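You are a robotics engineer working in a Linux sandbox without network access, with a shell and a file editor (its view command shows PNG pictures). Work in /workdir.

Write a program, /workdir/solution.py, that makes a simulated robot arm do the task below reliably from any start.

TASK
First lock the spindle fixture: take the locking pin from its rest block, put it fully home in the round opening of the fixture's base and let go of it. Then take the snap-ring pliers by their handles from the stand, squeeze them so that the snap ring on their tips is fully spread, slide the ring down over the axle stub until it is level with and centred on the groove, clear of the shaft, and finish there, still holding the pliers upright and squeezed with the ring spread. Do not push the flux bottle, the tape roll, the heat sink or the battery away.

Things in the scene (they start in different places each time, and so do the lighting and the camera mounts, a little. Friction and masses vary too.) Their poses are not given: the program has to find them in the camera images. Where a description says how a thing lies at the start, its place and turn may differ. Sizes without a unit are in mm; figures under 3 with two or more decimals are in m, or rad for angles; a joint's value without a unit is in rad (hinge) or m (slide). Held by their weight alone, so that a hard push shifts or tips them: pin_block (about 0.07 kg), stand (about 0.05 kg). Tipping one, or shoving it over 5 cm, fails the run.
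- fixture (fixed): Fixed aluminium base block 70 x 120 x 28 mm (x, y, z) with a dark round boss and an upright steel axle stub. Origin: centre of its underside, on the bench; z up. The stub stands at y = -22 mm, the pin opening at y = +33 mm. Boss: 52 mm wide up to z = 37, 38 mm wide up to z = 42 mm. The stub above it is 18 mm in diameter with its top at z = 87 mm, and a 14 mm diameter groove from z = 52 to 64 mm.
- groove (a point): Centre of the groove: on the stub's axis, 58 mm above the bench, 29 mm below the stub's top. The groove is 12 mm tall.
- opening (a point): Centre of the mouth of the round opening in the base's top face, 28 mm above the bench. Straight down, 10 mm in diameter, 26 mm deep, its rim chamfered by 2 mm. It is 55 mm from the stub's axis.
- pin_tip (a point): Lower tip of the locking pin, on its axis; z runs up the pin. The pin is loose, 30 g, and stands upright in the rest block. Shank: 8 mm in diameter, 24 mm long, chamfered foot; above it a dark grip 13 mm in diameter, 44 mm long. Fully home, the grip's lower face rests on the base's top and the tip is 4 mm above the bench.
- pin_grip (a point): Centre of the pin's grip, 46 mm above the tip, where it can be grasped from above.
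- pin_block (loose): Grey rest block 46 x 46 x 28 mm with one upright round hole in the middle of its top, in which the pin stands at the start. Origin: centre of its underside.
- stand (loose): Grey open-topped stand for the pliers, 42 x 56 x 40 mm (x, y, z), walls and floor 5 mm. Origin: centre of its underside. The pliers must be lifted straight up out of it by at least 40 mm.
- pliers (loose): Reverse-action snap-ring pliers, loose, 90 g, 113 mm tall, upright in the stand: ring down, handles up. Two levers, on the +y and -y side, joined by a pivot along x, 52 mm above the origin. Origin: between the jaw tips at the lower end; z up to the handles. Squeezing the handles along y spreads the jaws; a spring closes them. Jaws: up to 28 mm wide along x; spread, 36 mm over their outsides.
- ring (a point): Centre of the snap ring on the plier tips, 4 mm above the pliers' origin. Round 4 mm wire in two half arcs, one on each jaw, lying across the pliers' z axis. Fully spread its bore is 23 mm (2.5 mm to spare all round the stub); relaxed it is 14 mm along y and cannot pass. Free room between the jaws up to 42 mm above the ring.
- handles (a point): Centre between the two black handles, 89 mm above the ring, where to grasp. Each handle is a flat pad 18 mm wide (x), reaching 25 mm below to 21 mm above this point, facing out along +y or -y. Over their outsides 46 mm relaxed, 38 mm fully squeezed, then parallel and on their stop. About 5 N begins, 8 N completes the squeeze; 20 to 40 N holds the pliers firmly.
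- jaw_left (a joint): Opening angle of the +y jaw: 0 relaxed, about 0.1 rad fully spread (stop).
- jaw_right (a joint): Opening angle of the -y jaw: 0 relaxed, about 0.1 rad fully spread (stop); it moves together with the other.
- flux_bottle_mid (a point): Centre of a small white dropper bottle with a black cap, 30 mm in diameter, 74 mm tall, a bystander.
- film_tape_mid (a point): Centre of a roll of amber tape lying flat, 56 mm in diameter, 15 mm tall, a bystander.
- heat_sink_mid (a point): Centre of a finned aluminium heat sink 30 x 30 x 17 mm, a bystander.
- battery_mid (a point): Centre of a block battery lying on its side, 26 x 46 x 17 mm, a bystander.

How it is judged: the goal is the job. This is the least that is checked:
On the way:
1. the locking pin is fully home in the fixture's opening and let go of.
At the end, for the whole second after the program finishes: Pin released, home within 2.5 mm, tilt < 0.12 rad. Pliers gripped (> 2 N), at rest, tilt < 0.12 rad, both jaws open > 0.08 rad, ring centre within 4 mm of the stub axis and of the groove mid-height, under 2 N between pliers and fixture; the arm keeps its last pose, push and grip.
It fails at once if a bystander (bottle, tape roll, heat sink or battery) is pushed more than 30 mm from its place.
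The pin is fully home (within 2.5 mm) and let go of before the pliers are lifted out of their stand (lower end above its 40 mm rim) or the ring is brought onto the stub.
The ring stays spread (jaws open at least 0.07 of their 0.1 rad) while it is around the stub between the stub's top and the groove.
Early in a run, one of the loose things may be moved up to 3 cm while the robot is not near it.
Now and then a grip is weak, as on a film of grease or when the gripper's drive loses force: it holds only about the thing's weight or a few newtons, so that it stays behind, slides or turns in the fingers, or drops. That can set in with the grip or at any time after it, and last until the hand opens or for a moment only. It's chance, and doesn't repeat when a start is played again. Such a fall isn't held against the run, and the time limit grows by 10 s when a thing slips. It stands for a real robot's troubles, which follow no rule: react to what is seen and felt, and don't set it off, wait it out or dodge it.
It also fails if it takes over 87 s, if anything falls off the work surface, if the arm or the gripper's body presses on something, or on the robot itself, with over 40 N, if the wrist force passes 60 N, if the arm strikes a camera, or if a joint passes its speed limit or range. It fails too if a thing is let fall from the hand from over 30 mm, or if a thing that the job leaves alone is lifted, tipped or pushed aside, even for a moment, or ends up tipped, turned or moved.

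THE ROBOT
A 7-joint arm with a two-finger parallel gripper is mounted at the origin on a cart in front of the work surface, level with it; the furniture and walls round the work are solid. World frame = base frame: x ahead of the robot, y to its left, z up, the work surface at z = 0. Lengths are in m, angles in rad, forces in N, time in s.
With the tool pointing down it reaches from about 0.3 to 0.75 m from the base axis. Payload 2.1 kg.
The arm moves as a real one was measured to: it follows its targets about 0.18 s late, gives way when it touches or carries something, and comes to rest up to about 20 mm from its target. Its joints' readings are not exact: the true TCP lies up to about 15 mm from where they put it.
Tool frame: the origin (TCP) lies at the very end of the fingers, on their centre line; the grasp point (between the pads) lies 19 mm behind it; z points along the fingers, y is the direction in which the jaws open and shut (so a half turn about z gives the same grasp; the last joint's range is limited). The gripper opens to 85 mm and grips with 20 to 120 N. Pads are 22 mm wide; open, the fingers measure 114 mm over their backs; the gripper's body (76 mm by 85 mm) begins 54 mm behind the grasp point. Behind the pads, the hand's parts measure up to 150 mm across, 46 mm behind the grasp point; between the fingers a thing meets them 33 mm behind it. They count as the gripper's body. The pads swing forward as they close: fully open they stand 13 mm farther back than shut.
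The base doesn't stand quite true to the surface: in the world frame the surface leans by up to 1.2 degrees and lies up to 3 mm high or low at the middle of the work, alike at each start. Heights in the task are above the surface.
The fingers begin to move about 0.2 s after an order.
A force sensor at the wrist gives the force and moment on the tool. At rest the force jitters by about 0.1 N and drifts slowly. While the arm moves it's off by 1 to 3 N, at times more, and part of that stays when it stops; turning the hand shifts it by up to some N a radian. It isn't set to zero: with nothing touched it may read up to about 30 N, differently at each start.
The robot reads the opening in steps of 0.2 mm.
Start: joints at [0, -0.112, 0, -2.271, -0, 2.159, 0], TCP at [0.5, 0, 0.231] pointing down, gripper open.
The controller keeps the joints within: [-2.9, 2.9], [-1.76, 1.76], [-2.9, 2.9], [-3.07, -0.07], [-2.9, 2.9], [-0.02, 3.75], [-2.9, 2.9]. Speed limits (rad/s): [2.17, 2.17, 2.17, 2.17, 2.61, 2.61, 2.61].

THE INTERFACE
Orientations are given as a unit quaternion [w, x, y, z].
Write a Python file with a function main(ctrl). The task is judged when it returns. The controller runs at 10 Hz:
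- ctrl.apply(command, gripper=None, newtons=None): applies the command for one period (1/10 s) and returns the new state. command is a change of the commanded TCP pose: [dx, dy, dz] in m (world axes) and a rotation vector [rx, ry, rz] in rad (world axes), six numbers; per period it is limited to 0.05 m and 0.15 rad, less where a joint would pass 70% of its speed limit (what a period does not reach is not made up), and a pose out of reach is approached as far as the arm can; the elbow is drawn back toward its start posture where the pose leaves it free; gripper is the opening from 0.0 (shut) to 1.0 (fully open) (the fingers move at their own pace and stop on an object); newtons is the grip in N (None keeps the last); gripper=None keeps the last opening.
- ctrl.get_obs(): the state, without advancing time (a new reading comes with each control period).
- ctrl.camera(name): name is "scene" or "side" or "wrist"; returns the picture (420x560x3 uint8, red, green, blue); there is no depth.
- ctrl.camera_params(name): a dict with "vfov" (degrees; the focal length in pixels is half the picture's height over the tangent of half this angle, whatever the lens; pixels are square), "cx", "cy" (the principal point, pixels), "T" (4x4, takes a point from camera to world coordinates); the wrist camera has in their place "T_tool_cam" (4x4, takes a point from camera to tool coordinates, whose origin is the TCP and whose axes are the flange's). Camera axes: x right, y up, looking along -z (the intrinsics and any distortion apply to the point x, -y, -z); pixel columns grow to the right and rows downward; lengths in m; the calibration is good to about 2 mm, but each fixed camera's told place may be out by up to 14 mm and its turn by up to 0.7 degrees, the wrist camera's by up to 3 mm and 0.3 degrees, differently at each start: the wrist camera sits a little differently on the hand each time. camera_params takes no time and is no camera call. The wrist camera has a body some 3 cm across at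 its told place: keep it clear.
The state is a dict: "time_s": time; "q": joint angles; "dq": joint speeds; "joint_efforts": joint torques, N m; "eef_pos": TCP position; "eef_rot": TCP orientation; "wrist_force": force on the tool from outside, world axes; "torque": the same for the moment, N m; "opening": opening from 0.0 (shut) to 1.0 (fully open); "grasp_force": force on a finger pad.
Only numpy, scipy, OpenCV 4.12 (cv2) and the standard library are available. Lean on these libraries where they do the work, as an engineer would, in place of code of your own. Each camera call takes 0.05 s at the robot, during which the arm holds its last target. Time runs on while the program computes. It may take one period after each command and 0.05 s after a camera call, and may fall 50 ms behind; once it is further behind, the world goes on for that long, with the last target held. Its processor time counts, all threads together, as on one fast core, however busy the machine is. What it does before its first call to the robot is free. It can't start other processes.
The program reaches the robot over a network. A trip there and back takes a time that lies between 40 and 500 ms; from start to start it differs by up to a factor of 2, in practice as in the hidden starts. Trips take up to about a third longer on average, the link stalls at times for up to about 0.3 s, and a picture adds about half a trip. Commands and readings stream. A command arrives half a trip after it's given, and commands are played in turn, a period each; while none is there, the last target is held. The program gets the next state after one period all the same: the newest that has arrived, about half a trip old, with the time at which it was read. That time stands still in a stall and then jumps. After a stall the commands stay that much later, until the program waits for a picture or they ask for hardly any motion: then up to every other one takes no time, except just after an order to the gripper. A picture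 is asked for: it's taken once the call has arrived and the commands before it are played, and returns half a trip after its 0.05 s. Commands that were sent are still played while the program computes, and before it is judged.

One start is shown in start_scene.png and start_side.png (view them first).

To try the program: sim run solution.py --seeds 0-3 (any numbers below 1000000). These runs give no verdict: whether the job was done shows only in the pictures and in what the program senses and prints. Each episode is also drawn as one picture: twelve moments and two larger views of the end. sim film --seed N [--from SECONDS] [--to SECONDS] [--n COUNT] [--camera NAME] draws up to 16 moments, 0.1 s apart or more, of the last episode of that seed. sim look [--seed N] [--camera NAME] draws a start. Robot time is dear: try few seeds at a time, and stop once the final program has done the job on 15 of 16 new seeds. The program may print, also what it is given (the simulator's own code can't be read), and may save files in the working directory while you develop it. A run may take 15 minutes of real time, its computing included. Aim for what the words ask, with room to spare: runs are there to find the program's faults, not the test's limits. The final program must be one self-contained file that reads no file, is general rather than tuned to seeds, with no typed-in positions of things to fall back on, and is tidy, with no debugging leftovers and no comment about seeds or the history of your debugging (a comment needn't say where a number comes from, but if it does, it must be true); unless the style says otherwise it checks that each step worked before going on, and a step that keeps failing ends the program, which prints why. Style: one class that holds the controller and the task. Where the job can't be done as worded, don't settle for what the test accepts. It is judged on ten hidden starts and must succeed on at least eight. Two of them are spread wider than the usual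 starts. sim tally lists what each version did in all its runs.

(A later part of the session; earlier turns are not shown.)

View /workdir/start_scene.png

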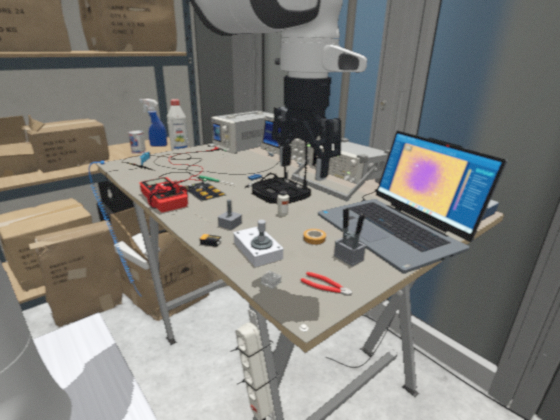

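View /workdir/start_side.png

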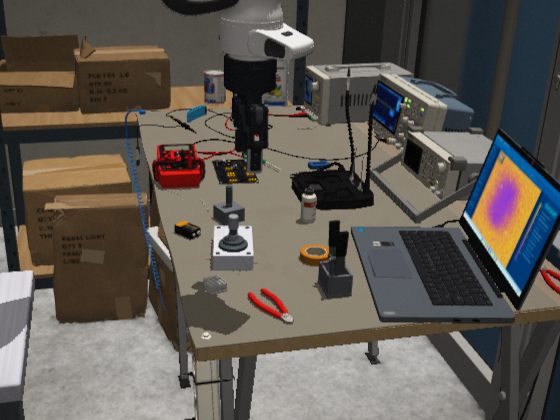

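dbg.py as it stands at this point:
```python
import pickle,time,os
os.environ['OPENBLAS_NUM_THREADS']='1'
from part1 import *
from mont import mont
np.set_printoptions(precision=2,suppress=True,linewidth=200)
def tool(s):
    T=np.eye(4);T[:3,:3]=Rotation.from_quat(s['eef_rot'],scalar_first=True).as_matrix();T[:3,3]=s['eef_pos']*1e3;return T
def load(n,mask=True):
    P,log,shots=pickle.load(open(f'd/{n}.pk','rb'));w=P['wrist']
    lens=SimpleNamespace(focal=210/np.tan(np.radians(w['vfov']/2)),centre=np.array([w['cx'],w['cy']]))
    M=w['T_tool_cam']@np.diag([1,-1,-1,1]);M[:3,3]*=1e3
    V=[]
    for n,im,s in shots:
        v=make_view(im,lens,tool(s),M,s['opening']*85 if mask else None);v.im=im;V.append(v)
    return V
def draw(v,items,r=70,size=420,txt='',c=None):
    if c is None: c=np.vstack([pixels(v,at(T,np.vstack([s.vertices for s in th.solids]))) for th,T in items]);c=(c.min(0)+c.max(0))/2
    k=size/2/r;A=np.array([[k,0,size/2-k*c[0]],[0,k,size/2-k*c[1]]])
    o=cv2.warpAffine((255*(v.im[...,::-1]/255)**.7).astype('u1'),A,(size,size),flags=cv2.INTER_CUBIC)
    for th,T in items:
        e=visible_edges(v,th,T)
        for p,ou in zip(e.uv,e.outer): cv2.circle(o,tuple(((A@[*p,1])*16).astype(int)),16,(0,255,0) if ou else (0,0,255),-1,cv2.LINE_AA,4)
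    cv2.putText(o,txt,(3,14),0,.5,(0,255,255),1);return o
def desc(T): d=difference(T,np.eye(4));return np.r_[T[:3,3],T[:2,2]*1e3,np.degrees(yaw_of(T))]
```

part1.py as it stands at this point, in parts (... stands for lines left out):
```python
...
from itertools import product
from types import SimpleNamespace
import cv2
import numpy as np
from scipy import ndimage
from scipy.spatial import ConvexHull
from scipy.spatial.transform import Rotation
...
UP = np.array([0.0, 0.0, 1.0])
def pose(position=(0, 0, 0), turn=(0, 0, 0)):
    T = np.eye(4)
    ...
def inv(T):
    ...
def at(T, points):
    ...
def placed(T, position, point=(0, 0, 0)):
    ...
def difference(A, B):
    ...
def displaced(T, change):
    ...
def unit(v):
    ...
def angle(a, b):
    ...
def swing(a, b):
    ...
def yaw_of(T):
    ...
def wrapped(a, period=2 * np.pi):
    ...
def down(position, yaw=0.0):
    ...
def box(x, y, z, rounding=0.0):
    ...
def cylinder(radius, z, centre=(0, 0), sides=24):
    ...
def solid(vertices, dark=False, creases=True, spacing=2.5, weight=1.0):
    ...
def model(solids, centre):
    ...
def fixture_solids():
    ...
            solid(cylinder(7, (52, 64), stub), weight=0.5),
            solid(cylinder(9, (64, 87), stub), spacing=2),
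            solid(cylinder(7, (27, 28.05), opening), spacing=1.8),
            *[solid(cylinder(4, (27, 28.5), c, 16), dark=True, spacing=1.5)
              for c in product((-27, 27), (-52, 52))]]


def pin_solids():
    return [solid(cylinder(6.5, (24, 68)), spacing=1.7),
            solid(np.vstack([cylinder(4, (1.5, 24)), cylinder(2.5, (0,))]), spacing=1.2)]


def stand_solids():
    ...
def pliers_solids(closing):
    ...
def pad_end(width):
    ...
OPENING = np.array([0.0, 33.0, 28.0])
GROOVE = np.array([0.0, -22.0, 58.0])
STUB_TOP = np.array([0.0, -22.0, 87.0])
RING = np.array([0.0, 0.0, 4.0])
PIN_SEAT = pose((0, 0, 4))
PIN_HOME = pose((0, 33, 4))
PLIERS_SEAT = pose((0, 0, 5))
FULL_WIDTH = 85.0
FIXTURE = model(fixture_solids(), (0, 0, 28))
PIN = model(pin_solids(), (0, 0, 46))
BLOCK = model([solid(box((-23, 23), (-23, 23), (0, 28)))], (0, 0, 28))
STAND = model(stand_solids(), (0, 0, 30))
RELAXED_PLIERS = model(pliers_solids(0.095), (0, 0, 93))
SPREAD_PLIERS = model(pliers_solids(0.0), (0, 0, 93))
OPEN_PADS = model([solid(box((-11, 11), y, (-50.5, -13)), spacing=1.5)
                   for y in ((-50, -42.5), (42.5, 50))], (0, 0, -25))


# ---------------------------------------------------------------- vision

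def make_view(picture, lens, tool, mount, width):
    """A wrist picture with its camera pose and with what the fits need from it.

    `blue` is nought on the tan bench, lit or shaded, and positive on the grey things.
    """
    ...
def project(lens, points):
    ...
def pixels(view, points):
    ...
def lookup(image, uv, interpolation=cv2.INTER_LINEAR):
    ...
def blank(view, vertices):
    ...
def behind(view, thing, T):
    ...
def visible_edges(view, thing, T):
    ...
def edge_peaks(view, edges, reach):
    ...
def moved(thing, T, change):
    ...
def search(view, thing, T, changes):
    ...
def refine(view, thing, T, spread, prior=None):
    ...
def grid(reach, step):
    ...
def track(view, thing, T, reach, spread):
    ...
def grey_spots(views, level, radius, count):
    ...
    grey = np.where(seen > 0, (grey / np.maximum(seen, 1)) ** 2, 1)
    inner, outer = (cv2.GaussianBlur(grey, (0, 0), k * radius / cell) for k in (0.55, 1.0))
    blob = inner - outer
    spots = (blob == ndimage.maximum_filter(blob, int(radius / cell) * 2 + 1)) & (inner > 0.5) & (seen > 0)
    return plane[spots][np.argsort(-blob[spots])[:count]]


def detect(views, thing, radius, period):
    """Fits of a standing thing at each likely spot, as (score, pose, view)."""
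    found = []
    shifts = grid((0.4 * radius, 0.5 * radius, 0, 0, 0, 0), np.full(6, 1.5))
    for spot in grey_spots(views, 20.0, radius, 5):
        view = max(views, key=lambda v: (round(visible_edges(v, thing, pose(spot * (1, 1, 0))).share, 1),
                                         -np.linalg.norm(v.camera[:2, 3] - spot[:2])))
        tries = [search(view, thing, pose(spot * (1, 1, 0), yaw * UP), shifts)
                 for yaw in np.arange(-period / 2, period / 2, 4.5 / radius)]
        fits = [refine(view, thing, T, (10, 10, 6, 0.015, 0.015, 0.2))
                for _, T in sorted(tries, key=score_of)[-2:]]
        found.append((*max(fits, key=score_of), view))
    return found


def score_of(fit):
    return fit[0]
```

```bash
cd /workdir; python3 - <<'E'
s=open('part1.py').read()
a=s.index('def pin_solids');b=s.index('# ---------------------------------------------------------------- vision')
s=s[:a]+'''def pin_grip(lift=0.0):
    return solid(cylinder(6.5, (24 + lift, 68 + lift)), spacing=1.7)


def lever_poses(closing):
    """The two levers of the pliers, each closed by an angle from fully spread."""
    return [pose(turn=side * UP) @ PIVOT @ pose(turn=(-closing, 0, 0)) @ inv(PIVOT) for side in (0, np.pi)]


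def handle_solids(closing):
    return [solid(at(lever, box((-9, 9), (12, 19), (68, 114), 2.25)), dark=True, spacing=2)
            for lever in lever_poses(closing)]


def hinge_solids(closing):
    along_x = PIVOT @ pose(turn=(0, np.pi / 2, 0))
    shapes = [at(along_x, cylinder(r, (-x, x), sides=12)) for r, x in ((3, 13), (4.75, 10))]
    for lever in lever_poses(closing):
        shapes += [at(lever, box(x, (0, 18), (48, 56))) for x in ((-10, -6.25), (1.25, 5))]
        shapes.append(at(lever, box((-6, 6), (13, 18), (48, 70))))
    return [solid(shape, creases=False, spacing=2) for shape in shapes]


def jaw_solids(closing):
    wire = [at(pose(RING, a * UP) @ pose((0, 13.5, 0), (0, np.pi / 2, 0)), cylinder(2, (0,), sides=8))
            for a in np.linspace(-1.1, 1.1, 7)]
    shapes = [box((-4, 4), (14, 18), (0, 48)), *[np.vstack(pair) for pair in zip(wire, wire[1:])]]
    return [solid(at(lever, shape), creases=False, spacing=1.5)
            for lever in lever_poses(closing) for shape in shapes]


def pad_end(width):
    """Tool z of the pads' ends, which swing back as the gripper opens."""
    return np.sqrt(57.0 ** 2 - (width / 2 - 6) ** 2) - 56.7


OPENING = np.array([0.0, 33.0, 28.0])
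GROOVE = np.array([0.0, -22.0, 58.0])
STUB_TOP = np.array([0.0, -22.0, 87.0])
PIN_HOME = np.array([0.0, 33.0, 4.0])
PIN_TIP = np.zeros(3)
PIN_GRASP = np.array([0.0, 0.0, 51.0])
RING = np.array([0.0, 0.0, 4.0])
HANDLES = np.array([0.0, 0.0, 93.0])
GRASP_POINT = np.array([0.0, 0.0, -19.0])
PIVOT = pose((0, 0, 52))
PIN_SEAT = pose((0, 0, 4))
RELAXED = 0.095
FULL_WIDTH, PIN_WIDTH, SQUEEZED_WIDTH = 85.0, 13.0, 38.0

FIXTURE = model(fixture_solids(), (0, 0, 28))
PIN_GRIP = model([pin_grip()], (0, 0, 24))
PIN = model([pin_grip(), solid(np.vstack([cylinder(4, (1.5, 24)), cylinder(2.5, (0,))]), spacing=1.2)],
            PIN_GRASP)
BLOCK = model([solid(box((-23, 23), (-23, 23), (0, 28)))], (0, 0, 28))
BLOCK_WITH_PIN = model(BLOCK.solids + [pin_grip(4)], (0, 0, 28))
# The stand's frame is that of the pliers standing in it: its origin is on the stand's floor.
STAND = model([solid(box((-21, 21), (-28, 28), (-5, 35), 1.5))], (0, 0, 25))
STAND_WITH_PLIERS = model(STAND.solids + handle_solids(RELAXED), (0, 0, 25))
RELAXED_PLIERS_TOP = model(handle_solids(RELAXED) + hinge_solids(RELAXED), (0, 0, 0))
SPREAD_PLIERS = model(handle_solids(0) + hinge_solids(0) + jaw_solids(0), HANDLES)
OPEN_PADS = model([solid(box((-10, 10), y, (-49.4, -14.4)), dark=True, creases=False, spacing=1.5)
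                   for y in ((-50, -42.5), (42.5, 50))], (0, 0, -25))


'''+s[b:]
a=s.index('def detect(');b=s.index('def score_of')
s=s[:a]+'''def detect(views, thing, radius, period, level, taken=()):
    """The best fit of a standing thing on the bench, away from the places already `taken`."""
    best = (0.0, None)
    shifts = grid((0.4 * radius, 0.5 * radius, 0, 0, 0, 0), np.full(6, 1.5))
    for spot in grey_spots(views, level + 15, radius, 6):
        if any(np.linalg.norm(T[:2, 3] - spot[:2]) < 40 for T in taken):
            continue
        foot = np.r_[spot[:2], level]
        view = max(views, key=lambda v: (round(visible_edges(v, thing, pose(foot)).share, 1),
                                         -np.linalg.norm(v.camera[:2, 3] - foot[:2])))
        tries = [search(view, thing, pose(foot, yaw * UP), shifts)
                 for yaw in np.arange(-period / 2, period / 2, 4.5 / radius)]
        for _, T in sorted(tries, key=score_of)[-3:]:
            best = max(best, refine(view, thing, T, (10, 10, 8, 0.01, 0.01, 0.2)), key=score_of)
        if best[0] > 0.7:
            break
    return best


'''+s[b:]
open('part1.py','w').write(s)
E
cat > part2.py <<'E'


# ---------------------------------------------------------------- arm model

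PERIOD = 0.1
# Modified Denavit-Hartenberg rows (a, d, alpha), in metres.
LINKS = ((0, 0.333, 0), (0, 0, -np.pi / 2), (0, 0.316, np.pi / 2), (0.0825, 0, np.pi / 2),
         (-0.0825, 0.384, -np.pi / 2), (0, 0, np.pi / 2), (0.088, 0, np.pi / 2))
FLANGE_OFFSET, TCP_OFFSET = 0.107, 0.2804
FLANGE_STIFFNESS = np.diag([400.0, 400, 400, 15, 15, 15])
JOINT_STIFFNESS = np.diag([40.0, 30, 50, 25, 35, 25, 10])
SAG_TORQUE = np.array([0, -2.3, 0, 0, 0, 0.3, 0])
# A little more than each joint's friction. Alternating it frees the joints, so that small moves arrive.
DITHER_TORQUE = np.array([0.9, -1.1, 1.05, 1.3, 1.1, 0.75, -0.68])


def compliance(q):
    """How far the commanded TCP pose must lead (mm, rad) for each N m at each joint."""
    T, origins, axes = np.eye(4), [], []
    for (a, d, alpha), theta in zip(LINKS, q):
        T = T @ pose((a, 0, 0), (alpha, 0, 0)) @ pose((0, 0, d), (0, 0, theta))
        origins.append(T[:3, 3])
        axes.append(T[:3, 2])
    flange, tcp = (np.c_[np.cross(axes, at(T, offset * UP) - origins), axes].T
                   for offset in (FLANGE_OFFSET, TCP_OFFSET))
    tcp[:3] *= 1000
    return tcp @ np.linalg.inv(flange.T @ FLANGE_STIFFNESS @ flange + JOINT_STIFFNESS)


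# ---------------------------------------------------------------- the job

GRIP_NEWTONS = 35.0
ATTEMPTS = 4
SURVEY = [(535, y, 315) for y in (30, 170, 310)]
STANDING = (4, 4, 3, 0.008, 0.008, 0.05)


class SnapRingJob:
    """Holds the controller and does the job. A step raises RuntimeError when it did not work."""

    def __init__(self, ctrl):
        self.ctrl = ctrl
        params = ctrl.camera_params("wrist")
        self.lens = SimpleNamespace(focal=210 / np.tan(np.radians(params["vfov"]) / 2),
                                    centre=np.array([params["cx"], params["cy"]]))
        self.mount = np.array(params["T_tool_cam"]) @ np.diag([1.0, -1, -1, 1])
        self.mount[:3, 3] *= 1000
        self.forces = []
        self.read(ctrl.get_obs())
        self.target = self.command = self.expected = self.tool
        self.history = [(self.tool, self.tool)] * 7
        self.trim = np.zeros(6)
        self.phase = 1
        self.ordered_width = FULL_WIDTH
        self.fixture = self.block = self.stand = None
        self.held = None

    def run(self):
        try:
            for step in (self.survey, self.lock_spindle, self.place_ring):
                self.persist(step)
            self.say("done: the pin is home and the spread ring is held at the groove")
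        except RuntimeError as error:
            self.say(f"stopped: {error}")
            self.hold(3)

    def persist(self, step):
        for _ in range(ATTEMPTS):
            try:
                return step()
            except RuntimeError as error:
                reason = f"{step.__name__}: {error}"
                self.say(reason)
        raise RuntimeError(f"{ATTEMPTS} attempts failed at {reason}")

    def say(self, text):
        print(f"[{self.state['time_s']:5.1f} s] {text}")

    # ------------------------------------------------------------ motion

    def read(self, state):
        self.state = state
        w, x, y, z = state["eef_rot"]
        self.tool = pose(1000 * np.asarray(state["eef_pos"]), Rotation.from_quat([x, y, z, w]).as_rotvec())
        self.width = FULL_WIDTH * state["opening"]
        self.forces = self.forces[-3:] + [np.asarray(state["wrist_force"])]

    def force(self, readings=2):
        return np.mean(self.forces[-readings:], 0)

    def tick(self, target, dither=True, learn=True):
        """One control period. With `learn`, the arm's steady error goes into the trim; not for use in contact."""
        self.target, self.phase = target, -self.phase
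        trimmed = displaced(target, self.trim)
        torque = SAG_TORQUE + dither * self.phase * DITHER_TORQUE
        command = displaced(trimmed, compliance(self.state["q"]) @ torque)
        change = difference(command, self.command)
        self.command, before = command, self.state["time_s"]
        self.read(self.ctrl.apply(np.r_[change[:3] / 1000, change[3:]],
                                  self.ordered_width / FULL_WIDTH, GRIP_NEWTONS))

        # The reading is compared with a delayed, lagging copy of the orders, along the axes that are at rest.
        self.history = self.history[1:] + [(target, trimmed)]
        self.expected = displaced(self.expected, 0.5 * difference(self.history[-4][1], self.expected))
        if learn and dither and self.state["time_s"] > before:
            travel = difference(target, self.history[0][0]) * (1, 1, 1, 200, 200, 200)
            gain = 0.3 / (1 + (travel / 3) ** 2) / (1 + (np.linalg.norm(travel) / 20) ** 4)
            self.trim = self.trim + gain * (difference(self.expected, self.tool) - self.trim)

    def hold(self, periods):
        for _ in range(periods):
            self.tick(self.target, dither=False)

    def move(self, goal, speed=260.0, limit=15.0, learn=True):
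        """A smooth straight move. Stops and returns False if the wrist force changes by more than `limit`."""
        start, rest = self.target, self.force(4)
        path = difference(goal, start)
        distance, turn = np.linalg.norm(path[:3]), np.linalg.norm(path[3:])
        duration = max(distance / speed, turn / 0.85, np.sqrt(distance / 250))
        periods = max(1, int(np.ceil(duration / PERIOD)))
        slow = distance + 200 * turn < 8 * periods
        for u in np.arange(1, periods + 1) / periods:
            self.tick(displaced(start, path * u * u * (3 - 2 * u)), slow, learn)
            self.check_held()
            if np.linalg.norm(self.force() - rest) > limit:
                return False
        return True

    def go(self, goal, speed=260.0):
        """A move that is meant to touch nothing."""
        start = self.target
        if not self.move(goal, speed):
            self.move(start, speed, limit=np.inf)
            raise RuntimeError("the hand ran into something")

    def rise(self, height, speed=260.0):
        """Lifts the TCP straight up to a height above the bench."""
        lift = self.fixture[2, 3] + height - self.target[2, 3]
        if lift > 1:
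            self.move(pose(lift * UP) @ self.target, speed, limit=35)

    def settle(self, tolerance, point=(0, 0, 0), patience=20):
        """Waits until a point of the tool rests within `tolerance` of its target."""
        near = 0
        for _ in range(patience):
            self.tick(self.target)
            self.check_held()
            error = np.linalg.norm(at(self.tool, point) - at(self.target, point))
            near = near + 1 if error < tolerance else 0
            if near == 2:
                break

    def grip(self, thing, T, width):
        """Closes the fingers on a thing that stands at T."""
        self.ordered_width = 0.0
        for _ in range(20):
            self.tick(self.target, learn=False)
            if self.width < width + 2.5 and self.state["grasp_force"] > 0.7 * GRIP_NEWTONS or self.width < 3:
                break
        if abs(self.width - width) > 2.5 or self.state["grasp_force"] < 0.5 * GRIP_NEWTONS:
            found = f"{self.width:.1f} mm, {self.state['grasp_force']:.1f} N"
            self.release(width + 26)
            raise RuntimeError(f"the grip is not right ({found})")
        self.held = SimpleNamespace(thing=thing, width=width, pose=inv(self.tool) @ T)

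    def release(self, width):
        self.held, self.ordered_width = None, width
        for _ in range(20):
            self.tick(self.target, learn=False)
            if self.width > width - 4:
                break

    def check_held(self):
        if self.held and self.width < self.held.width - 6:
            self.held = None
            raise RuntimeError("the thing slipped out of the fingers")

    def carrying(self, point, position, yaw):
        """The tool pose that holds the thing square to the bench, with its `point` at `position`."""
        tool = down((0, 0, 0), yaw)
        tool = swing((tool @ self.held.pose)[:3, 2], self.fixture[:3, 2]) @ tool
        return placed(tool, position, at(self.held.pose, point))

    def roomy_yaw(self, position, wanted):
        """A turn near `wanted` at which the low hand at `position` keeps clear of the stub and the pliers."""
        def cost(yaw):
            room = 25.0
            for centre, radius, hand in ((at(self.fixture, STUB_TOP), 9, (20, 50)),
                                         (self.stand[:3, 3], 25, (38, 72))):
                offset = np.abs(at(inv(down(position, yaw)), centre)[:2]) - hand
                room = min(room, np.linalg.norm(np.maximum(offset, 0)) - radius)
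            return 3 * wrapped(yaw - wanted) ** 2 + yaw ** 2 - room
        return min(np.linspace(-2.0, 2.0, 41), key=cost)

    # ------------------------------------------------------------ looking

    def look(self, mask_fingers=True):
        self.hold(1)
        picture = self.ctrl.camera("wrist")
        self.read(self.ctrl.get_obs())
        self.history = self.history[3:] + self.history[-1:] * 3
        self.expected = self.history[-4][1]
        return make_view(picture, self.lens, self.tool, self.mount, self.width if mask_fingers else None)

    def look_from(self, goal):
        self.go(goal)
        self.settle(4.0, patience=8)
        return self.look()

    def calibrate_mount(self):
        """Corrects the camera's place on the hand by where it sees the open pads."""
        view = self.look(mask_fingers=False)
        score, pads = track(view, OPEN_PADS, view.tool, 5, (2, 2, 2, 0.003, 0.003, 0.003))
        if score > 0.4:
            self.mount = inv(pads) @ view.camera

    def survey(self):
        self.calibrate_mount()
        views = [self.look_from(down(position)) for position in SURVEY]
        score, self.fixture = detect(views, FIXTURE, 45, 2 * np.pi, 5.0)
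        require(score > 0.45, "the fixture was not found")
        level = self.fixture[2, 3]
        score, self.stand = detect(views, STAND_WITH_PLIERS, 26, np.pi, level + 5, [self.fixture])
        require(score > 0.5, "the pliers were not found")
        score, self.block = detect(views, BLOCK_WITH_PIN, 25, np.pi / 2, level, [self.fixture, self.stand])
        require(score > 0.5, "the pin was not found")

    def see_fixture(self, view, reach=4):
        score, T = track(view, FIXTURE, self.fixture, reach, STANDING)
        require(score > 0.4, "the fixture is not where it was seen")
        self.fixture = T

    def see_loose(self, view, thing, T):
        """The block or the stand, which may have been moved since it was last seen."""
        fit = track(view, thing, T, 10, STANDING)
        if fit[0] < 0.7:
            for turn in np.linspace(-0.6, 0.6, 7):
                fit = max(fit, track(view, thing, T @ pose(turn=turn * UP), 42, STANDING), key=score_of)
        require(fit[0] > 0.4, "a holder is not near where it was seen")
        return fit[1]

    def see_pin_in(self, view, seat):
        """The pin's pose if it stands in this seat, else None."""
        score, T = track(view, PIN_GRIP, seat, 1, (0.6, 0.6, 0.6, 0.03, 0.03, 0.001))
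        return T if score > 0.45 else None

    def see_held(self, view):
        """Measures how the thing sits in the fingers. Returns how far its lower end has moved in them."""
        thing, before = self.held.thing, view.tool @ self.held.pose
        spread = (1.0, 1.0, 1.0, 0.02, 0.03, 0.05)
        fit = refine(view, thing, before, spread)
        if fit[0] < 0.45:
            starts = [moved(thing, before, np.r_[0, 0, slide, pitch * self.held.pose[1, :3]])
                      for slide in (8, 0, -8, -16, -24, -32) for pitch in (-0.3, -0.15, 0, 0.15, 0.3)]
            shifts = grid((4, 2, 4, 0, 0, 0), (1, 1, 2, 1, 1, 1))
            for _, T in sorted((search(view, thing, T, shifts) for T in starts), key=score_of)[-4:]:
                fit = max(fit, refine(view, thing, T, (3, 1, 4, 0.02, 0.1, 0.05)), key=score_of)
        require(fit[0] > 0.3, "the thing in the fingers was not made out")
        self.held.pose = inv(view.tool) @ fit[1]
        return np.linalg.norm(fit[1][:3, 3] - before[:3, 3])

    def sight(self, reach=4):
        """Measures the held thing and the fixture in one picture. Returns how far the thing has slipped."""
        view = self.look()
        self.check_held()
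        slip = self.see_held(view)
        self.see_fixture(behind(view, self.held.thing, view.tool @ self.held.pose), reach)
        return slip

    def miss(self, point, aim):
        """Where a point of the held thing is from a point of the fixture, in the fixture's axes."""
        return at(inv(self.fixture) @ self.tool @ self.held.pose, point) - aim

    def line_up(self, point, aim, yaw, tolerance):
        """Brings a point of the held thing to a point of the fixture, until a picture confirms it."""
        for _ in range(4):
            require(self.move(self.carrying(point, at(self.fixture, aim), yaw), 90, limit=8),
                    "the thing touched something on the way")
            self.settle(0.6 * tolerance, at(self.held.pose, point))
            self.sight()
            if np.linalg.norm(self.miss(point, aim) * (1, 1, 0.6)) < tolerance:
                return
        raise RuntimeError("the thing could not be lined up")

    # ------------------------------------------------------------ the pin

    def lock_spindle(self):
        yaw = self.roomy_yaw(at(self.fixture, OPENING), yaw_of(self.fixture) + np.pi / 2)
        if not self.held:
            self.take_pin(yaw)
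        self.rise(165)
        self.go(self.carrying(PIN_TIP, at(self.fixture, OPENING + 100 * UP), yaw))
        self.settle(4.0, patience=8)
        self.sight(reach=14)
        self.line_up(PIN_TIP, OPENING + 7 * UP, yaw, 1.2)
        self.insert_pin(yaw)
        self.release(36)
        self.rise(100, 120)
        self.settle(4.0, patience=8)
        view = self.look()
        self.see_fixture(behind(view, PIN_GRIP, self.fixture @ pose(PIN_HOME)))
        require(self.see_pin_in(view, self.fixture @ pose(PIN_HOME)) is not None, "the pin is not home")
        self.say("the pin is home and let go of")

    def take_pin(self, wanted_yaw):
        self.ordered_width = 40.0
        self.rise(150)
        yaw = self.roomy_yaw(self.block[:3, 3], wanted_yaw)
        view = self.look_from(down(at(self.block, 150 * UP), yaw))
        self.block = self.see_loose(view, BLOCK_WITH_PIN, self.block)
        yaw = self.roomy_yaw(self.block[:3, 3], wanted_yaw)
        view = self.look_from(down(at(self.block, 92 * UP), yaw))
        self.block = self.see_loose(view, BLOCK_WITH_PIN, self.block)
        pin = self.see_pin_in(view, self.block @ PIN_SEAT)
        require(pin is not None, "the pin is not in its block")
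        self.go(placed(down((0, 0, 0), yaw), at(pin, PIN_GRASP), GRASP_POINT), 70)
        self.settle(1.0, GRASP_POINT)
        self.grip(PIN, pin @ pose(turn=(yaw - yaw_of(pin)) * UP), PIN_WIDTH)
        self.move(pose(30 * self.block[:3, 2]) @ self.target, 45)

    def insert_pin(self, yaw):
        """Lowers the pin into the opening and presses lightly until its grip rests on the base."""
        rest = self.force(4)
        self.move(self.carrying(PIN_TIP, at(self.fixture, PIN_HOME), yaw), 22, limit=7, learn=False)
        for _ in range(18):
            if self.force()[2] - rest[2] > 3.5:
                break
            self.tick(pose(-0.7 * UP) @ self.target, learn=False)
        depth = self.miss(PIN_TIP, PIN_HOME)[2]
        require(depth < 2.5, f"the pin stopped {depth:.1f} mm short of home")
        self.move(pose((self.tool[2, 3] - self.target[2, 3] - 1) * UP) @ self.target, learn=False)

    # ------------------------------------------------------------ the ring

    def place_ring(self):
        if self.held and not self.squeezed():
            self.return_pliers()
        if not self.held:
            self.take_pliers()
        # Turned further than this, the hand would hide most of the fixture from the camera.
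        yaw = yaw_of(self.target)
        yaw -= np.clip(wrapped(yaw - yaw_of(self.fixture)) - 0.3, 0, 1.3)
        self.rise(185)
        self.go(self.carrying(RING, at(self.fixture, STUB_TOP + 30 * UP), yaw))
        self.settle(4.0, patience=8)
        self.sight(reach=10)
        self.line_up(RING, STUB_TOP + 8 * UP, yaw, 0.8)
        require(self.squeezed(), "the pliers are not fully squeezed")
        rest = self.force(4)
        require(self.move(self.carrying(RING, at(self.fixture, GROOVE), yaw), 18, limit=4),
                "the ring caught on the stub")
        self.line_up(RING, GROOVE, yaw, 1.0)
        self.hold(4)
        require(self.squeezed(), "the pliers are not fully squeezed")
        require(np.linalg.norm(self.force(4) - rest) < 2.0, "the pliers press on the fixture")

    def squeezed(self):
        return abs(self.width - SQUEEZED_WIDTH) < 1.5 and self.state["grasp_force"] > 0.5 * GRIP_NEWTONS

    def take_pliers(self):
        self.ordered_width = 70.0
        self.rise(150)
        for height in (185, 135):
            yaw = wrapped(yaw_of(self.stand), np.pi)
            view = self.look_from(down(at(self.stand, height * UP), yaw))
            self.stand = self.see_loose(view, STAND_WITH_PLIERS, self.stand)
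        leans = grid((4, 6, 0, 0.2, 0.2, 0), (2, 2, 1, 0.02, 0.02, 1))
        start = search(view, RELAXED_PLIERS_TOP, self.stand, leans)[1]
        score, pliers = max((refine(view, RELAXED_PLIERS_TOP, T, (1, 2, 0.7, 0.03, 0.03, 0.1))
                             for T in (self.stand, start)), key=score_of)
        require(score > 0.35, "the pliers are not in their stand")
        tool = swing(UP, pliers[:3, 2]) @ down((0, 0, 0), yaw + wrapped(yaw_of(pliers) - yaw, np.pi))
        self.go(placed(tool, at(pliers, HANDLES), GRASP_POINT), 70)
        self.settle(1.0, GRASP_POINT)
        self.grip(SPREAD_PLIERS, pliers, SQUEEZED_WIDTH)
        self.move(pose(45 * self.stand[:3, 2]) @ self.target, 50)

    def return_pliers(self):
        """Stands the pliers back in their stand, so that they can be gripped afresh."""
        yaw = wrapped(yaw_of(self.stand), np.pi)
        self.rise(185, 60)
        self.go(self.carrying(RING, at(self.stand, 110 * UP), yaw))
        self.go(self.carrying(RING, at(self.stand, 50 * UP), yaw))
        self.settle(1.0)
        self.move(self.carrying(RING, at(self.stand, RING), yaw), 40, limit=5)
        self.settle(1.0, patience=6)
        self.release(70)


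def require(condition, complaint):
    if not condition:
        raise RuntimeError(complaint)


def main(ctrl):
    SnapRingJob(ctrl).run()
E
cat > hooks.py <<'E'

import pickle,time,sys
np.set_printoptions(precision=1,suppress=True,linewidth=200)
LOG=[];SH=[]
def _d(T): return np.r_[T[:3,3],T[:2,2]*1e3,np.degrees(yaw_of(T))]
_mv=make_view
def make_view(picture,lens,tool,mount,width):
    v=_mv(picture,lens,tool,mount,width);v.idx=len(SH);SH.append(dict(args=(picture,lens,tool,mount,width),t=JOB.state['time_s'],fits={},held=None if not JOB.held else JOB.held.pose.copy()));return v
_rf=refine
def refine(view,thing,*a,**k):
    r=_rf(view,thing,*a,**k);n=[k for k,v in globals().items() if v is thing][0];f=SH[view.idx]['fits']
    if n not in f or f[n][0]<r[0]: f[n]=r
    return r
class Dev(SnapRingJob):
    def tick(self,*a,**k):
        super().tick(*a,**k);LOG.append((self.target,self.tool,self.state,self.trim.copy(),sys._getframe(2).f_code.co_name+'/'+sys._getframe(1).f_code.co_name))
    def miss(self,*a):
        m=super().miss(*a);print('   miss %.1f'%self.state['time_s'],m,{k[:8]:round(float(v[0]),2) for k,v in SH[-1]['fits'].items()},_d(self.held.pose));return m
def main(ctrl):
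    global JOB
    JOB=Dev(ctrl)
    try: JOB.run()
    finally:
        n='r_%d'%time.time_ns();pickle.dump((LOG,SH),open(f'/workdir/d/{n}.pk','wb'));print('saved',n)
E
cat > run.sh <<'E'
cd /workdir; cat part1.py part2.py > solution.py; cat solution.py hooks.py $2 > dev.py
sim run dev.py --seeds $1 > out.txt 2>&1
python3 - <<'P'
import re,os
for l in open('out.txt'):
    m=re.match(r'seed (\d+):',l)
    if m: s=m[1]
    m=re.search(r'saved (r_\d+)',l)
    if m: os.rename(f'd/{m[1]}.pk',f'd/run{s}.pk')
    elif 'printed:' not in l: print(l,end='')
P
E
cat > show.py <<'E'
from dbg import *
import sys,part1
def loadrun(n):
    LOG,SH=pickle.load(open(f'd/run{n}.pk','rb'))
    for s in SH: s['v']=make_view(*s['args']);s['v'].im=s['args'][0]
    return LOG,SH
if __name__=='__main__':
  LOG,SH=loadrun(sys.argv[1]);o=[]
  if len(sys.argv)>3:
    for tg,tl,s,tr,n in LOG:
        if float(sys.argv[2])<=s['time_s']<=float(sys.argv[3]): print('%.2f'%s['time_s'],n,'z%.1f'%tl[2,3],(difference(tl,tg)*[1,1,1,1e3,1e3,1e3]).round(1),tr[:3].round(1),s['wrist_force'].round(1),'%.1f %.1f'%(s['opening']*85,s['grasp_force']))
  else:
    for i,s in enumerate(SH):
        if i<4 or len(sys.argv)>2 and s['t']<float(sys.argv[2]): continue
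        it=[(getattr(part1,k),f[1]) for k,f in s['fits'].items()]
        print(i,'%.1f'%s['t'],*[f'{k} {f[0]:.2f} {desc(f[1]).round(1)}' for k,f in s['fits'].items()])
        o.append(draw(s['v'],it,130 if it else 280,480,'%d %.1f'%(i,s['t']),c=(280,250) if it else (280,210)))
    mont('m1.png',o[:16],4)
E
bash run.sh 2-3; python3 show.py 2
```

View /workdir/m1.png

```text
seed 2: ran (54.9 s, 0.75 s of it while the program computed)
  peaks (forces smoothed over 0.04 s; joint_speed as a share of its limit): {'wrist_N': 8.57, 'joint_speed': 0.35}
       miss 19.8 [ 2.6 -1.  -1.6] {'PIN': 0.58, 'FIXTURE': 0.71} [ 1.1 -0.2 35.2 20.4 -3.  -0.3]
       miss 21.0 [-0.7 -0.4 -0.7] {'PIN': 0.55, 'FIXTURE': 0.72} [ 1.5 -0.2 36.  23.4 -2.4 -0.4]
       miss 22.4 [-2.3 -2.  19.1] {'PIN': 0.55, 'FIXTURE': 0.72} [ 1.5 -0.2 36.  23.4 -2.4 -0.4]
    [ 22.4 s] lock_spindle: the pin stopped 19.1 mm short of home
       miss 27.6 [ 2.2 -2.  -2.3] {'PIN': 0.57, 'FIXTURE': 0.72} [ 0.3 -0.2 36.  61.  -0.8 -0.7]
       miss 30.1 [-0.1 -0.  -0.5] {'PIN': 0.56, 'FIXTURE': 0.71} [ 0.4 -0.2 36.1 60.7 -0.9 -0.8]
       miss 31.5 [-2.  -2.2 19. ] {'PIN': 0.56, 'FIXTURE': 0.71} [ 0.4 -0.2 36.1 60.7 -0.9 -0.8]
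    [ 31.5 s] lock_spindle: the pin stopped 19.0 mm short of home
       miss 37.0 [ 2.2 -2.1 -1.3] {'PIN': 0.57, 'FIXTURE': 0.7} [ 0.4 -0.2 36.1 61.  -0.7 -1.1]
       miss 39.7 [ 0.1  1.2 -0.9] {'PIN': 0.6, 'FIXTURE': 0.72} [ 0.4 -0.2 36.  59.7  0.1 -1.2]
       miss 42.1 [ 0.5 -0.7  1. ] {'PIN': 0.6, 'FIXTURE': 0.71} [ 0.3 -0.2 36.  59.6 -0.6 -1.3]
       miss 43.6 [-0.   0.  18.9] {'PIN': 0.6, 'FIXTURE': 0.71} [ 0.3 -0.2 36.  59.6 -0.6 -1.3]
    [ 43.6 s] lock_spindle: the pin stopped 18.9 mm short of home
       miss 49.1 [ 2.1 -1.1 -1. ] {'PIN': 0.58, 'FIXTURE': 0.72} [ 0.4 -0.2 36.  60.2 -0.7 -1.4]
       miss 51.7 [-0.3  0.3 -0.3] {'PIN': 0.57, 'FIXTURE': 0.72} [ 0.3 -0.2 35.9 58.8  1.1 -1.5]
       miss 53.2 [-0.8  0.6 18.3] {'PIN': 0.57, 'FIXTURE': 0.72} [ 0.3 -0.2 35.9 58.8  1.1 -1.5]
    [ 53.2 s] lock_spindle: the pin stopped 18.3 mm short of home
    [ 53.2 s] stopped: 4 attempts failed at lock_spindle: the pin stopped 18.3 mm short of home
seed 3: ran (62.2 s, 0.97 s of it while the program computed)
  peaks (forces smoothed over 0.04 s; joint_speed as a share of its limit): {'wrist_N': 8.55, 'joint_speed': 0.4}
       miss 22.1 [-1.1 -4.2 -0.6] {'PIN': 0.56, 'FIXTURE': 0.65} [ 1.  -0.  34.  11.6 -6.2 -0.4]
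       miss 24.8 [ 0.6  0.6 -2.4] {'PIN': 0.58, 'FIXTURE': 0.64} [ 1.4 -0.1 34.9 16.9 -3.9 -0.5]
       miss 27.3 [ 2.   1.2 -1.3] {'PIN': 0.56, 'FIXTURE': 0.63} [ 1.7 -0.1 35.6 20.1 -2.  -0.6]
       miss 29.9 [-0.7  0.8  1.2] {'PIN': 0.58, 'FIXTURE': 0.64} [ 1.9 -0.1 36.1 24.4 -2.1 -0.8]
    [ 29.9 s] lock_spindle: the thing could not be lined up
       miss 35.0 [-0.4 -2.   0.1] {'PIN': 0.57, 'FIXTURE': 0.65} [ 1.9 -0.1 36.3 24.4 -2.  -1.1]
       miss 37.6 [ 2.3  0.3 -0.5] {'PIN': 0.6, 'FIXTURE': 0.66} [ 2.  -0.1 36.5 26.2 -1.6 -1.2]
       miss 40.2 [ 0.4 -0.5 -1.1] {'PIN': 0.59, 'FIXTURE': 0.65} [ 2.  -0.1 36.5 25.9 -2.2 -1.3]
       miss 41.7 [ 0.1  0.1 19. ] {'PIN': 0.59, 'FIXTURE': 0.65} [ 2.  -0.1 36.5 25.9 -2.2 -1.3]
    [ 41.7 s] lock_spindle: the pin stopped 19.0 mm short of home
       miss 47.1 [ 0.5 -2.6 -0.5] {'PIN': 0.59, 'FIXTURE': 0.64} [ 2.1 -0.1 36.8 28.1 -2.6 -1.6]
       miss 49.7 [-0.2 -0.3 -1.2] {'PIN': 0.57, 'FIXTURE': 0.64} [ 2.2 -0.2 37.1 32.  -3.8 -1.7]
       miss 51.0 [ 0.4  0.1 17.9] {'PIN': 0.57, 'FIXTURE': 0.64} [ 2.2 -0.2 37.1 32.  -3.8 -1.7]
    [ 51.0 s] lock_spindle: the pin stopped 17.9 mm short of home
       miss 56.4 [-0.1 -3.2 -0.5] {'PIN': 0.59, 'FIXTURE': 0.66} [ 2.1 -0.2 36.7 27.3 -1.1 -1.8]
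       miss 59.0 [ 0.2 -0.  -1.5] {'PIN': 0.6, 'FIXTURE': 0.65} [ 2.1 -0.2 36.8 28.7  0.9 -1.9]
       miss 60.4 [ 0.7  0.5 18. ] {'PIN': 0.6, 'FIXTURE': 0.65} [ 2.1 -0.2 36.8 28.7  0.9 -1.9]
    [ 60.4 s] lock_spindle: the pin stopped 18.0 mm short of home
    [ 60.4 s] stopped: 4 attempts failed at lock_spindle: the pin stopped 18.0 mm short of home
seed 2 drawn, picture: /workdir/pics/film_14_2.png
seed 3 drawn, picture: /workdir/pics/film_14_3.png
2 run
4 7.8 BLOCK_WITH_PIN 0.80 [445.4 377.9  10.2 -15.6  -5.  -35. ]
5 9.5 BLOCK_WITH_PIN 0.81 [443.7 380.   10.2 -17.8  -3.1 -35. ] PIN_GRIP 0.55 [444.1 380.3  14.7 -31.2 -12.2 -35. ]
6 16.2 PIN 0.71 [516.2 283.8 134.4   4.1  52.   57.5] FIXTURE 0.79 [506.9 249.6  10.3 -17.   14.4 -22.9]
7 19.8 PIN 0.58 [519.4 280.7  42.8 -12.6  16.8  57.6] FIXTURE 0.71 [504.8 251.8   9.8  -5.9  14.5 -22.8]
8 21.0 PIN 0.55 [517.5 284.2  44.8 -10.2  12.2  57.8] FIXTURE 0.72 [505.8 253.4  10.8  -8.7  12.7 -22.7]
9 24.5 PIN 0.79 [510.7 281.2 138.   10.6  42.5  63.3] FIXTURE 0.78 [506.5 250.1   9.1  -6.2  15.5 -23. ]
10 27.6 PIN 0.57 [519.1 280.3  42.4  -2.7  16.7  63.9] FIXTURE 0.72 [505.4 252.2   9.9  -7.3  12.2 -22.8]
11 30.1 PIN 0.56 [518.2 284.3  45.   -9.3   8.7  63.9] FIXTURE 0.71 [505.8 253.4  10.8  -9.4  11.9 -22.7]
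12 33.7 PIN 0.80 [513.4 282.2 138.4  -5.5  13.1  58.3] FIXTURE 0.78 [506.4 250.2   9.4  -6.3  17.2 -23.1]
13 37.0 PIN 0.57 [519.3 281.5  43.9 -10.5  20.   58.5] FIXTURE 0.70 [505.6 253.5  10.3  -9.3  11.4 -22.7]
14 39.7 PIN 0.60 [518.9 284.5  44.4 -10.4   7.6  58.4] FIXTURE 0.72 [506.  252.6  10.5  -9.8  11.4 -22.7]
15 42.1 PIN 0.60 [518.6 282.6  46.   -9.2  12.5  58.5] FIXTURE 0.71 [505.9 252.5  10.3  -9.6  12.  -22.8]
16 45.7 PIN 0.79 [515.6 283.5 139.3  -9.2  11.2  58.7] FIXTURE 0.78 [506.5 250.9  10.2  -6.9  16.3 -22.9]
17 49.1 PIN 0.58 [519.4 282.5  44.1  -9.6  17.1  58.8] FIXTURE 0.72 [505.5 253.4  10.3  -9.3  11.8 -22.7]
18 51.7 PIN 0.57 [518.1 283.8  44.8  -8.5   8.6  58.7] FIXTURE 0.72 [505.9 252.6  10.3  -9.6  11.5 -22.7]
```

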